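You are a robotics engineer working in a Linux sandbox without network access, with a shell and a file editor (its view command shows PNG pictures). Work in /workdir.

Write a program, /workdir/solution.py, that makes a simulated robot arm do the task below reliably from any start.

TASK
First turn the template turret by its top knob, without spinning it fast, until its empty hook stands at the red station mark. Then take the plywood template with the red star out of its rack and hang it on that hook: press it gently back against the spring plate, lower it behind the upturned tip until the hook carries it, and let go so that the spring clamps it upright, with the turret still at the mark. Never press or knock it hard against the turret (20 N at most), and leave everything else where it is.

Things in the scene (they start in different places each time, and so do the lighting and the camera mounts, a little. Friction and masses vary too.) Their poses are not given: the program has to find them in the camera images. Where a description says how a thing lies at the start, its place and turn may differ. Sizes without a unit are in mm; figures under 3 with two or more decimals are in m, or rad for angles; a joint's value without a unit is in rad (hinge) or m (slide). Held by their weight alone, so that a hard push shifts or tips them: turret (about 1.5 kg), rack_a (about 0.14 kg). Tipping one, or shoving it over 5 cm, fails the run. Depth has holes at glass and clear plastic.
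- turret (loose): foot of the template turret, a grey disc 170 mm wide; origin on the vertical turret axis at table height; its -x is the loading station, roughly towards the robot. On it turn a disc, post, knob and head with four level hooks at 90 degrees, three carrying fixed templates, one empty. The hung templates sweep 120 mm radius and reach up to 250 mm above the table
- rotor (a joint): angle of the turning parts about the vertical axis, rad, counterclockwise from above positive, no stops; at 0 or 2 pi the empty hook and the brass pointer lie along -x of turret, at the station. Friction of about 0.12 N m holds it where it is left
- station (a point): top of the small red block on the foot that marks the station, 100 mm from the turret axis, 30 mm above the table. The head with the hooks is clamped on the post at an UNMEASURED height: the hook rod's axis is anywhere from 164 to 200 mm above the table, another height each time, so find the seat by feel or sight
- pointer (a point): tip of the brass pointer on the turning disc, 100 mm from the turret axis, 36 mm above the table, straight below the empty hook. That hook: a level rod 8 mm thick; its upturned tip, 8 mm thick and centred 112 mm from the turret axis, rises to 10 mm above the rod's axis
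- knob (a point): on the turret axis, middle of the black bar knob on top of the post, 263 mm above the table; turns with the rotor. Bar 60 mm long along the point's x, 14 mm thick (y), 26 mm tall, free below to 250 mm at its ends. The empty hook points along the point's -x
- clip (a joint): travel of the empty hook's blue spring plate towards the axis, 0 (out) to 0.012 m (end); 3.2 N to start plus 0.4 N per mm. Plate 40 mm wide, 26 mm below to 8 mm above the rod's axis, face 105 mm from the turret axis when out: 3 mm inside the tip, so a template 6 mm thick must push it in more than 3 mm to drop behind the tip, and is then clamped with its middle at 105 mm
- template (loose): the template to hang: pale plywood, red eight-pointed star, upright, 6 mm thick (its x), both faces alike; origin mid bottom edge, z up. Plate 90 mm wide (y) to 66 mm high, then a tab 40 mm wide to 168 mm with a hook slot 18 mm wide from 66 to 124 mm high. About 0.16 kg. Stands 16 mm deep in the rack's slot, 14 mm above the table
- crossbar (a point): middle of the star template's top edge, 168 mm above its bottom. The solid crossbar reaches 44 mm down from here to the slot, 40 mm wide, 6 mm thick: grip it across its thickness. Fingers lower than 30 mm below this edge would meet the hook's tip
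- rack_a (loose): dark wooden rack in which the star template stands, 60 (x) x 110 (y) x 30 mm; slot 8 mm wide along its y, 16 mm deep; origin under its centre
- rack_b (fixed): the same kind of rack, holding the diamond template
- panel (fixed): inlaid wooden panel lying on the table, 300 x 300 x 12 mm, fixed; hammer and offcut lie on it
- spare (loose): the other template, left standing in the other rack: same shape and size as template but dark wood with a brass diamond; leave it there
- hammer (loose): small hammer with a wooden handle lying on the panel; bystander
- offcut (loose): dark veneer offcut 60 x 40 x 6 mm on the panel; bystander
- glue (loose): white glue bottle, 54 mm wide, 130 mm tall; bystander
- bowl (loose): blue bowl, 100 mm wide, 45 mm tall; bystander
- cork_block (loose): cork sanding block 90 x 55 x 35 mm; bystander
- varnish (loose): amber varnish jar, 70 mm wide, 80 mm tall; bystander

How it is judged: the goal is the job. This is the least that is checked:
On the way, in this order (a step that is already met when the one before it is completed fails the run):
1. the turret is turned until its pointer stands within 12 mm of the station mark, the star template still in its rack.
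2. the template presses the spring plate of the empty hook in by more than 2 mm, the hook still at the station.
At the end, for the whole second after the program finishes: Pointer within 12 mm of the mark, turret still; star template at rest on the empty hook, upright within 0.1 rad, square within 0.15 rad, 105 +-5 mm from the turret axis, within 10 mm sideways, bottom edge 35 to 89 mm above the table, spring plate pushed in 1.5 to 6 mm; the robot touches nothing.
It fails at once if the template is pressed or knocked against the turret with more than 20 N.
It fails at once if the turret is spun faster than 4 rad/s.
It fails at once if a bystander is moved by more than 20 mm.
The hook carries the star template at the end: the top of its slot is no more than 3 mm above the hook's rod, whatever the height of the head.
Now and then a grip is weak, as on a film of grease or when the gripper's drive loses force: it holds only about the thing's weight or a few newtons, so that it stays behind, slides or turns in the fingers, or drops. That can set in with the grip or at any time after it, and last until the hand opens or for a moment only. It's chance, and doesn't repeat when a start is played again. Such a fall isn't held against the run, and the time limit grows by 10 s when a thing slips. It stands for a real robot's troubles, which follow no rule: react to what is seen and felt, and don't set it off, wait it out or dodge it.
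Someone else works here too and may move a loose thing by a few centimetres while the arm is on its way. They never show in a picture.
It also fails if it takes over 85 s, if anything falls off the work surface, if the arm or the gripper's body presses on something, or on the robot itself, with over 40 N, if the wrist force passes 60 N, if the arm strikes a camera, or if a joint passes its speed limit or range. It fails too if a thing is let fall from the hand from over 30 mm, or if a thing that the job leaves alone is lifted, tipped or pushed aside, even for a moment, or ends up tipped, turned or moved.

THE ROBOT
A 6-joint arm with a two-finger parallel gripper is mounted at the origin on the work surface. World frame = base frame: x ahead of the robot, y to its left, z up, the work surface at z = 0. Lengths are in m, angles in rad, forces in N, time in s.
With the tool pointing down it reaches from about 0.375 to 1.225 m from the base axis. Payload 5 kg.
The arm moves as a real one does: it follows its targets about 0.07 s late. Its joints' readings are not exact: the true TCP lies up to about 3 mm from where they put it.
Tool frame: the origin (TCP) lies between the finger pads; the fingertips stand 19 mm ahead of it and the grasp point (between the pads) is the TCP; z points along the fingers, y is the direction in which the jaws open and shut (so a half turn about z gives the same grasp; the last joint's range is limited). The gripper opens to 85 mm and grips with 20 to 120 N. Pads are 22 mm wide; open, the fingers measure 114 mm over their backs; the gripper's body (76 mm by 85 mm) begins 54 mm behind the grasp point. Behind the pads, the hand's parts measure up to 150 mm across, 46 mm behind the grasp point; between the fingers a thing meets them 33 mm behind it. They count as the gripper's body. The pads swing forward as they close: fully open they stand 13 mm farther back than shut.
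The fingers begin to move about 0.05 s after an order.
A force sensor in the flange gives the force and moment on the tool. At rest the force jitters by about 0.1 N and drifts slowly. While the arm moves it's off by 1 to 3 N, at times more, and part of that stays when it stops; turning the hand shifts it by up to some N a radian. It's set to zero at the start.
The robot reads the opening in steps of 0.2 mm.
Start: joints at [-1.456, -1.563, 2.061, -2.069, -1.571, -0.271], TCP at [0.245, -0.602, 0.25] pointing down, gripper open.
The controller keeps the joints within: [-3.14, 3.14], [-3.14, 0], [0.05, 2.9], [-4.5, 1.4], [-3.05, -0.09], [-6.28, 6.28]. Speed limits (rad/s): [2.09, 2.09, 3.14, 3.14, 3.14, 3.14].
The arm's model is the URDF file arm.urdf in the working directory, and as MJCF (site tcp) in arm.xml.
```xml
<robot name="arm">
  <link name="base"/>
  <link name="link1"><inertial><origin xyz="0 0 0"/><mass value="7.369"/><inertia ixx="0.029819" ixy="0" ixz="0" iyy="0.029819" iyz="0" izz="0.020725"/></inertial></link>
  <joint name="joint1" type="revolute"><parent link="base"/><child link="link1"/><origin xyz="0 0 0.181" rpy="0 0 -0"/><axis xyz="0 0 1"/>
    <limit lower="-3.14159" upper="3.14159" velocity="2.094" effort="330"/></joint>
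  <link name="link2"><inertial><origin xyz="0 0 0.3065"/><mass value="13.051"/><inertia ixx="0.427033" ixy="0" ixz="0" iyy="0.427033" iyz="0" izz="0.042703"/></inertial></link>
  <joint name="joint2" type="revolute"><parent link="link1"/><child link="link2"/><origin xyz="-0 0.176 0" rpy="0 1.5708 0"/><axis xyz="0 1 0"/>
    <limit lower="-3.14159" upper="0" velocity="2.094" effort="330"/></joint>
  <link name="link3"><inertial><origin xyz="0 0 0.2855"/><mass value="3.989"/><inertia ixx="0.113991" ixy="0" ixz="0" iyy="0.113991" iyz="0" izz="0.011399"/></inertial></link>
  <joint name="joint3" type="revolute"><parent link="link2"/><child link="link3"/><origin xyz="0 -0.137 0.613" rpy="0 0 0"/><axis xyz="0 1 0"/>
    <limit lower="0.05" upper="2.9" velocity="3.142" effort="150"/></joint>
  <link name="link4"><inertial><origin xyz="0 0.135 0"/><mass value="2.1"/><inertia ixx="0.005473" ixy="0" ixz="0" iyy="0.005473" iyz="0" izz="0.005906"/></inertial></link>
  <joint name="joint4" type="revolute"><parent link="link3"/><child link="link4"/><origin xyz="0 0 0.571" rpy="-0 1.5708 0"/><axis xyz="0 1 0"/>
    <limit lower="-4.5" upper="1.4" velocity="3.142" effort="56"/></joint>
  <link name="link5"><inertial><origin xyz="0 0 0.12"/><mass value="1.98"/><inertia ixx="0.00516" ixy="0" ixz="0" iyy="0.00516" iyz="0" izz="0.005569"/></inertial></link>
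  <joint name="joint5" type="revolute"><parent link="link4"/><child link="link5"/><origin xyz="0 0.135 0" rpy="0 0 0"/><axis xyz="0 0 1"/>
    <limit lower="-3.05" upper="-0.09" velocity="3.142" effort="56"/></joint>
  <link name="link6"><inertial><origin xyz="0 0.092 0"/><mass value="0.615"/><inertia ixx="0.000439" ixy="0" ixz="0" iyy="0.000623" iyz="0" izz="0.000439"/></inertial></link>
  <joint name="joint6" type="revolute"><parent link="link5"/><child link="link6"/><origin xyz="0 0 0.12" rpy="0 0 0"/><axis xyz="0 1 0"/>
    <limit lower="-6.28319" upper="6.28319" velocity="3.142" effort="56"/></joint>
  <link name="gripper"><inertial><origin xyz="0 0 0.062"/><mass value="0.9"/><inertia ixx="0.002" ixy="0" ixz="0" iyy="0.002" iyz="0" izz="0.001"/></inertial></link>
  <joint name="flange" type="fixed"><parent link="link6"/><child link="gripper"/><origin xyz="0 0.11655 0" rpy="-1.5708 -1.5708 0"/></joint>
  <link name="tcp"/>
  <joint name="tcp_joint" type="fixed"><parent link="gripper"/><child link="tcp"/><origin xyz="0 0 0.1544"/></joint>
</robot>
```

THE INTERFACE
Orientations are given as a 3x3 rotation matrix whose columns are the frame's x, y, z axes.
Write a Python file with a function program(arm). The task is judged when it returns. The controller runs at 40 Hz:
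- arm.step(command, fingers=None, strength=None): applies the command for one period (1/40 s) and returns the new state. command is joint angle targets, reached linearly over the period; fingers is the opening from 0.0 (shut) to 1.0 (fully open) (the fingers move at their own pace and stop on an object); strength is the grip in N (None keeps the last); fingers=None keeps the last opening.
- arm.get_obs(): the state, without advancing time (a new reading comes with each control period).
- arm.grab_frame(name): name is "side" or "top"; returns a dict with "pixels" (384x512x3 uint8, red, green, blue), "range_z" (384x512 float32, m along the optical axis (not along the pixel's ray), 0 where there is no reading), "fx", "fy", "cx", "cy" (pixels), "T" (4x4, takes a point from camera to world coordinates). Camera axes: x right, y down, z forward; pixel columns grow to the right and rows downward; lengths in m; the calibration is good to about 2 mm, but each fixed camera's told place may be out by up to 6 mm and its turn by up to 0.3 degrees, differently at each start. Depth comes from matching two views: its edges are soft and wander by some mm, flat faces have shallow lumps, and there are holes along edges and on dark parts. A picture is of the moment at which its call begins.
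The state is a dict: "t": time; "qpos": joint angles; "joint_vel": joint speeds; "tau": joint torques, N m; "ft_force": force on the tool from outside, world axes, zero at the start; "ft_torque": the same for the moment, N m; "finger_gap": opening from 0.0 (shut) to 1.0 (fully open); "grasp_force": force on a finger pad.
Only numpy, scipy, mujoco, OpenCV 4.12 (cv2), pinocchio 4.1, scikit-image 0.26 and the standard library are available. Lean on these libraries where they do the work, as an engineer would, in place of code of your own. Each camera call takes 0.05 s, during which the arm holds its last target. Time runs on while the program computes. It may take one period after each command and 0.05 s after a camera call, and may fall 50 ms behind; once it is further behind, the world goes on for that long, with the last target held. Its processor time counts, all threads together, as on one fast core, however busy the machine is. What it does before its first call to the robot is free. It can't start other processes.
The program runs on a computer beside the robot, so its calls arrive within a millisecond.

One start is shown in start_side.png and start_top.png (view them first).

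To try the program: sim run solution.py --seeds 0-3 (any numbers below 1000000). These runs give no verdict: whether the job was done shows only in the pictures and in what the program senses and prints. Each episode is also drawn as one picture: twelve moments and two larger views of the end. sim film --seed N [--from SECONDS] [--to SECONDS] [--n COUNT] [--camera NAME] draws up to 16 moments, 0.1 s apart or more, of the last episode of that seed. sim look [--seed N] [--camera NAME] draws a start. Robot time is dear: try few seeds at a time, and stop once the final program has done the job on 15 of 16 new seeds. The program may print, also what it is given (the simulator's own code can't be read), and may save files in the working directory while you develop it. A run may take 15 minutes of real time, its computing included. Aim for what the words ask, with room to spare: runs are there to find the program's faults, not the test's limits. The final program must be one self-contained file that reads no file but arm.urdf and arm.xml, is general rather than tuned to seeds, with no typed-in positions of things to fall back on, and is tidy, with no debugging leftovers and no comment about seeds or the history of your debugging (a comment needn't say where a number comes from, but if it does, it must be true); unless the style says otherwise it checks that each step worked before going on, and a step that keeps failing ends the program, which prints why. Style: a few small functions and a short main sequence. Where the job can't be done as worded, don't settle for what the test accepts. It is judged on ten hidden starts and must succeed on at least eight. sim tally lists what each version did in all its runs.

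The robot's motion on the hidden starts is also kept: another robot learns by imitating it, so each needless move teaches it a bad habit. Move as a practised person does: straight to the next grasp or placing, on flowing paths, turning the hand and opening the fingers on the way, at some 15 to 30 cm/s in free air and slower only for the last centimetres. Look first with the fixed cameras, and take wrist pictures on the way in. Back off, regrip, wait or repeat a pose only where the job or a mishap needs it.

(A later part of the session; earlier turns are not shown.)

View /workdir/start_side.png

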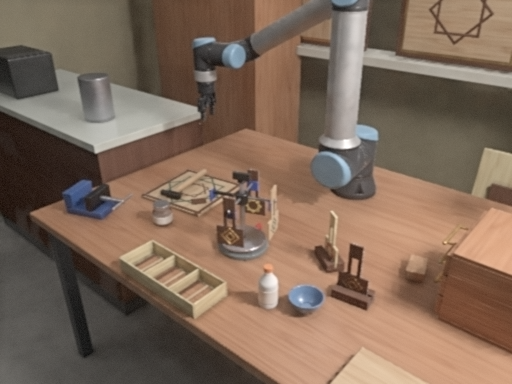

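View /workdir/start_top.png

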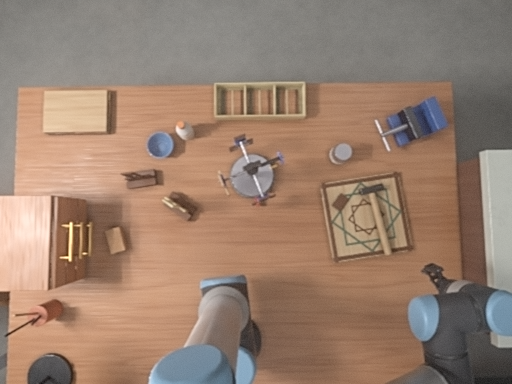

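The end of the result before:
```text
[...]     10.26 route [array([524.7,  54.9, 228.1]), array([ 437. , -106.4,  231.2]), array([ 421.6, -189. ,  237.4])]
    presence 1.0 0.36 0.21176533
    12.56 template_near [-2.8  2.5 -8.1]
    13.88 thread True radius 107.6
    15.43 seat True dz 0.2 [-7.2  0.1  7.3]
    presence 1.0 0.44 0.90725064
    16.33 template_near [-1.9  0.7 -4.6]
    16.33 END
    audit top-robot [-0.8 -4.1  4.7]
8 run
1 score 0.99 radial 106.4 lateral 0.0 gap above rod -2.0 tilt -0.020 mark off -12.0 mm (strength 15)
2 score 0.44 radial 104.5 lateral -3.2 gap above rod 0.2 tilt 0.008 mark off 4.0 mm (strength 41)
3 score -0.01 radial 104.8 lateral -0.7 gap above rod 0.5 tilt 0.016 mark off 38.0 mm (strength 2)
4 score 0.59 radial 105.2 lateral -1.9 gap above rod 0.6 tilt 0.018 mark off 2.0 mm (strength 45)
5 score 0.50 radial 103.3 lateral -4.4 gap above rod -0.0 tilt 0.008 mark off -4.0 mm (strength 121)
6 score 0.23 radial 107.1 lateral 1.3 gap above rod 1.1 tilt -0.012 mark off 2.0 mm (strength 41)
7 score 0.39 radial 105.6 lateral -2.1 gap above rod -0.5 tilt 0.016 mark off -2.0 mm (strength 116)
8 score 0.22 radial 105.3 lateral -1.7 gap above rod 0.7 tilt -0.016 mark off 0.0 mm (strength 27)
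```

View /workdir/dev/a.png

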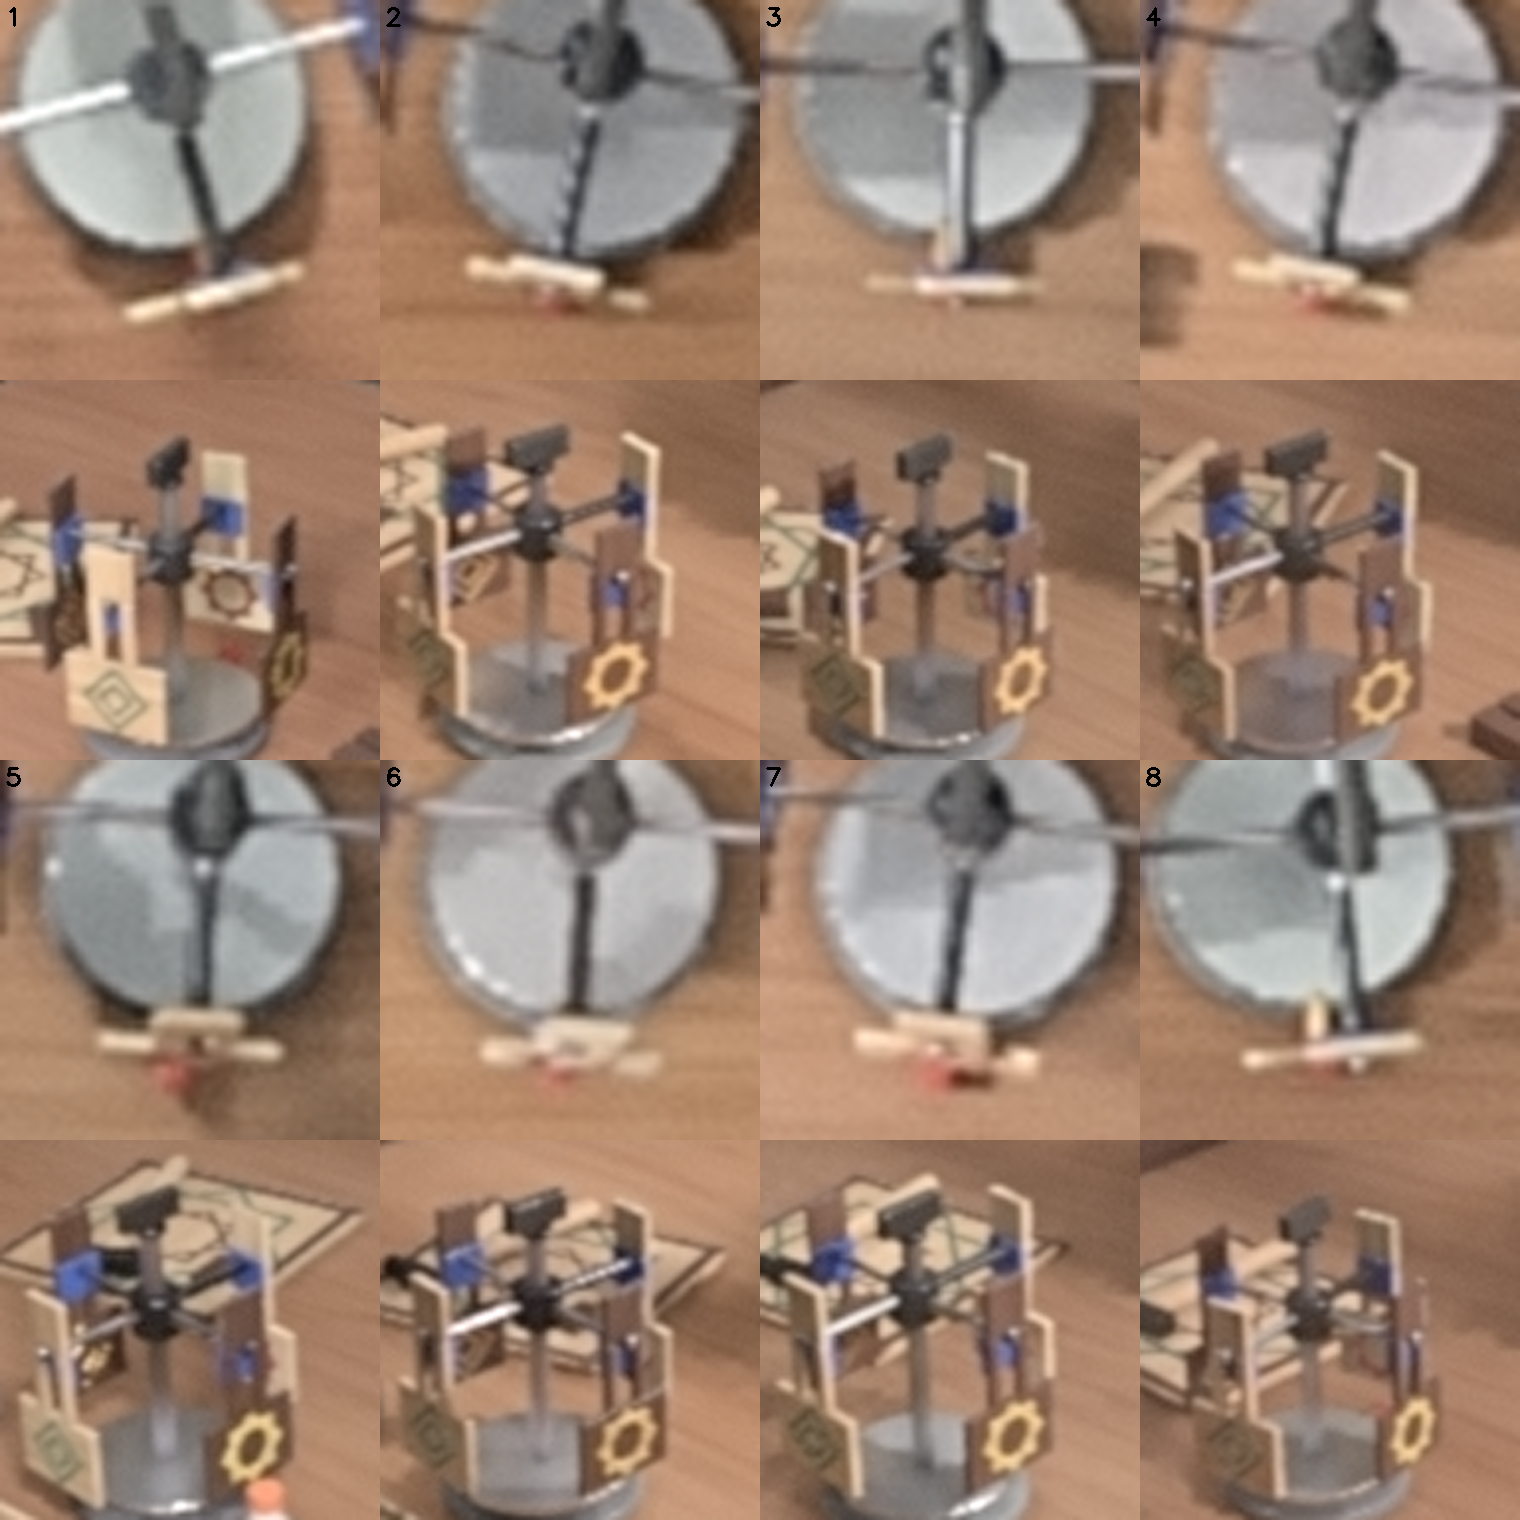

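```bash
cd /workdir; python dev/plot.py 6:9:17 4 7:9:18; python - <<'E'
import pickle,numpy as np
np.set_printoptions(precision=2,suppress=True,linewidth=200)
L=pickle.load(open('dev/r6.pkl','rb'))['log']
for o,q,f in L:
    if 10.3<o['t']<12.3 and int(o['t']*40)%3==0: print('%.2f cmd %.1f gap %.1f F %.1f'%(o['t'],f*85,o['finger_gap']*85,o['grasp_force']))
L=pickle.load(open('dev/r4.pkl','rb'))['log'];v=np.array([abs(l[0]['joint_vel']) for l in L]);print(v.max(0),[L[i][0]['t'] for i in v.argmax(0)])
E
```

View /workdir/dev/o.png

```text
10.35 cmd 11.0 gap 13.1 F 0.0
10.43 cmd 8.0 gap 10.1 F 0.0
10.50 cmd 5.0 gap 7.3 F 0.0
10.57 cmd 2.0 gap 4.9 F 45.3
10.65 cmd 0.0 gap 4.7 F 58.8
10.72 cmd 0.0 gap 4.7 F 58.7
10.80 cmd 0.0 gap 4.9 F 46.3
10.88 cmd 0.0 gap 5.8 F 10.1
10.95 cmd 0.0 gap 5.8 F 9.0
11.03 cmd 0.0 gap 5.8 F 8.9
11.10 cmd 0.0 gap 5.8 F 8.9
11.18 cmd 0.0 gap 5.8 F 8.9
11.25 cmd 0.0 gap 5.8 F 8.9
11.32 cmd 0.0 gap 5.8 F 8.9
11.40 cmd 0.0 gap 5.8 F 8.9
11.47 cmd 0.0 gap 5.8 F 8.9
11.55 cmd 0.0 gap 5.8 F 8.9
11.62 cmd 0.0 gap 5.8 F 8.9
11.70 cmd 0.0 gap 5.8 F 8.6
11.78 cmd 0.0 gap 5.8 F 7.9
11.85 cmd 0.0 gap 5.8 F 6.4
11.93 cmd 0.0 gap 5.6 F 6.4
12.00 cmd 0.0 gap 0.6 F 0.0
12.07 cmd 0.0 gap 0.0 F 0.0
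12.15 cmd 0.0 gap 0.0 F 0.0
12.22 cmd 0.0 gap 0.0 F 0.0
[0.88 0.31 0.4  0.52 0.07 2.01] [17.9167, 12.1417, 17.3167, 17.2917, 13.2417, 8.6667]
```

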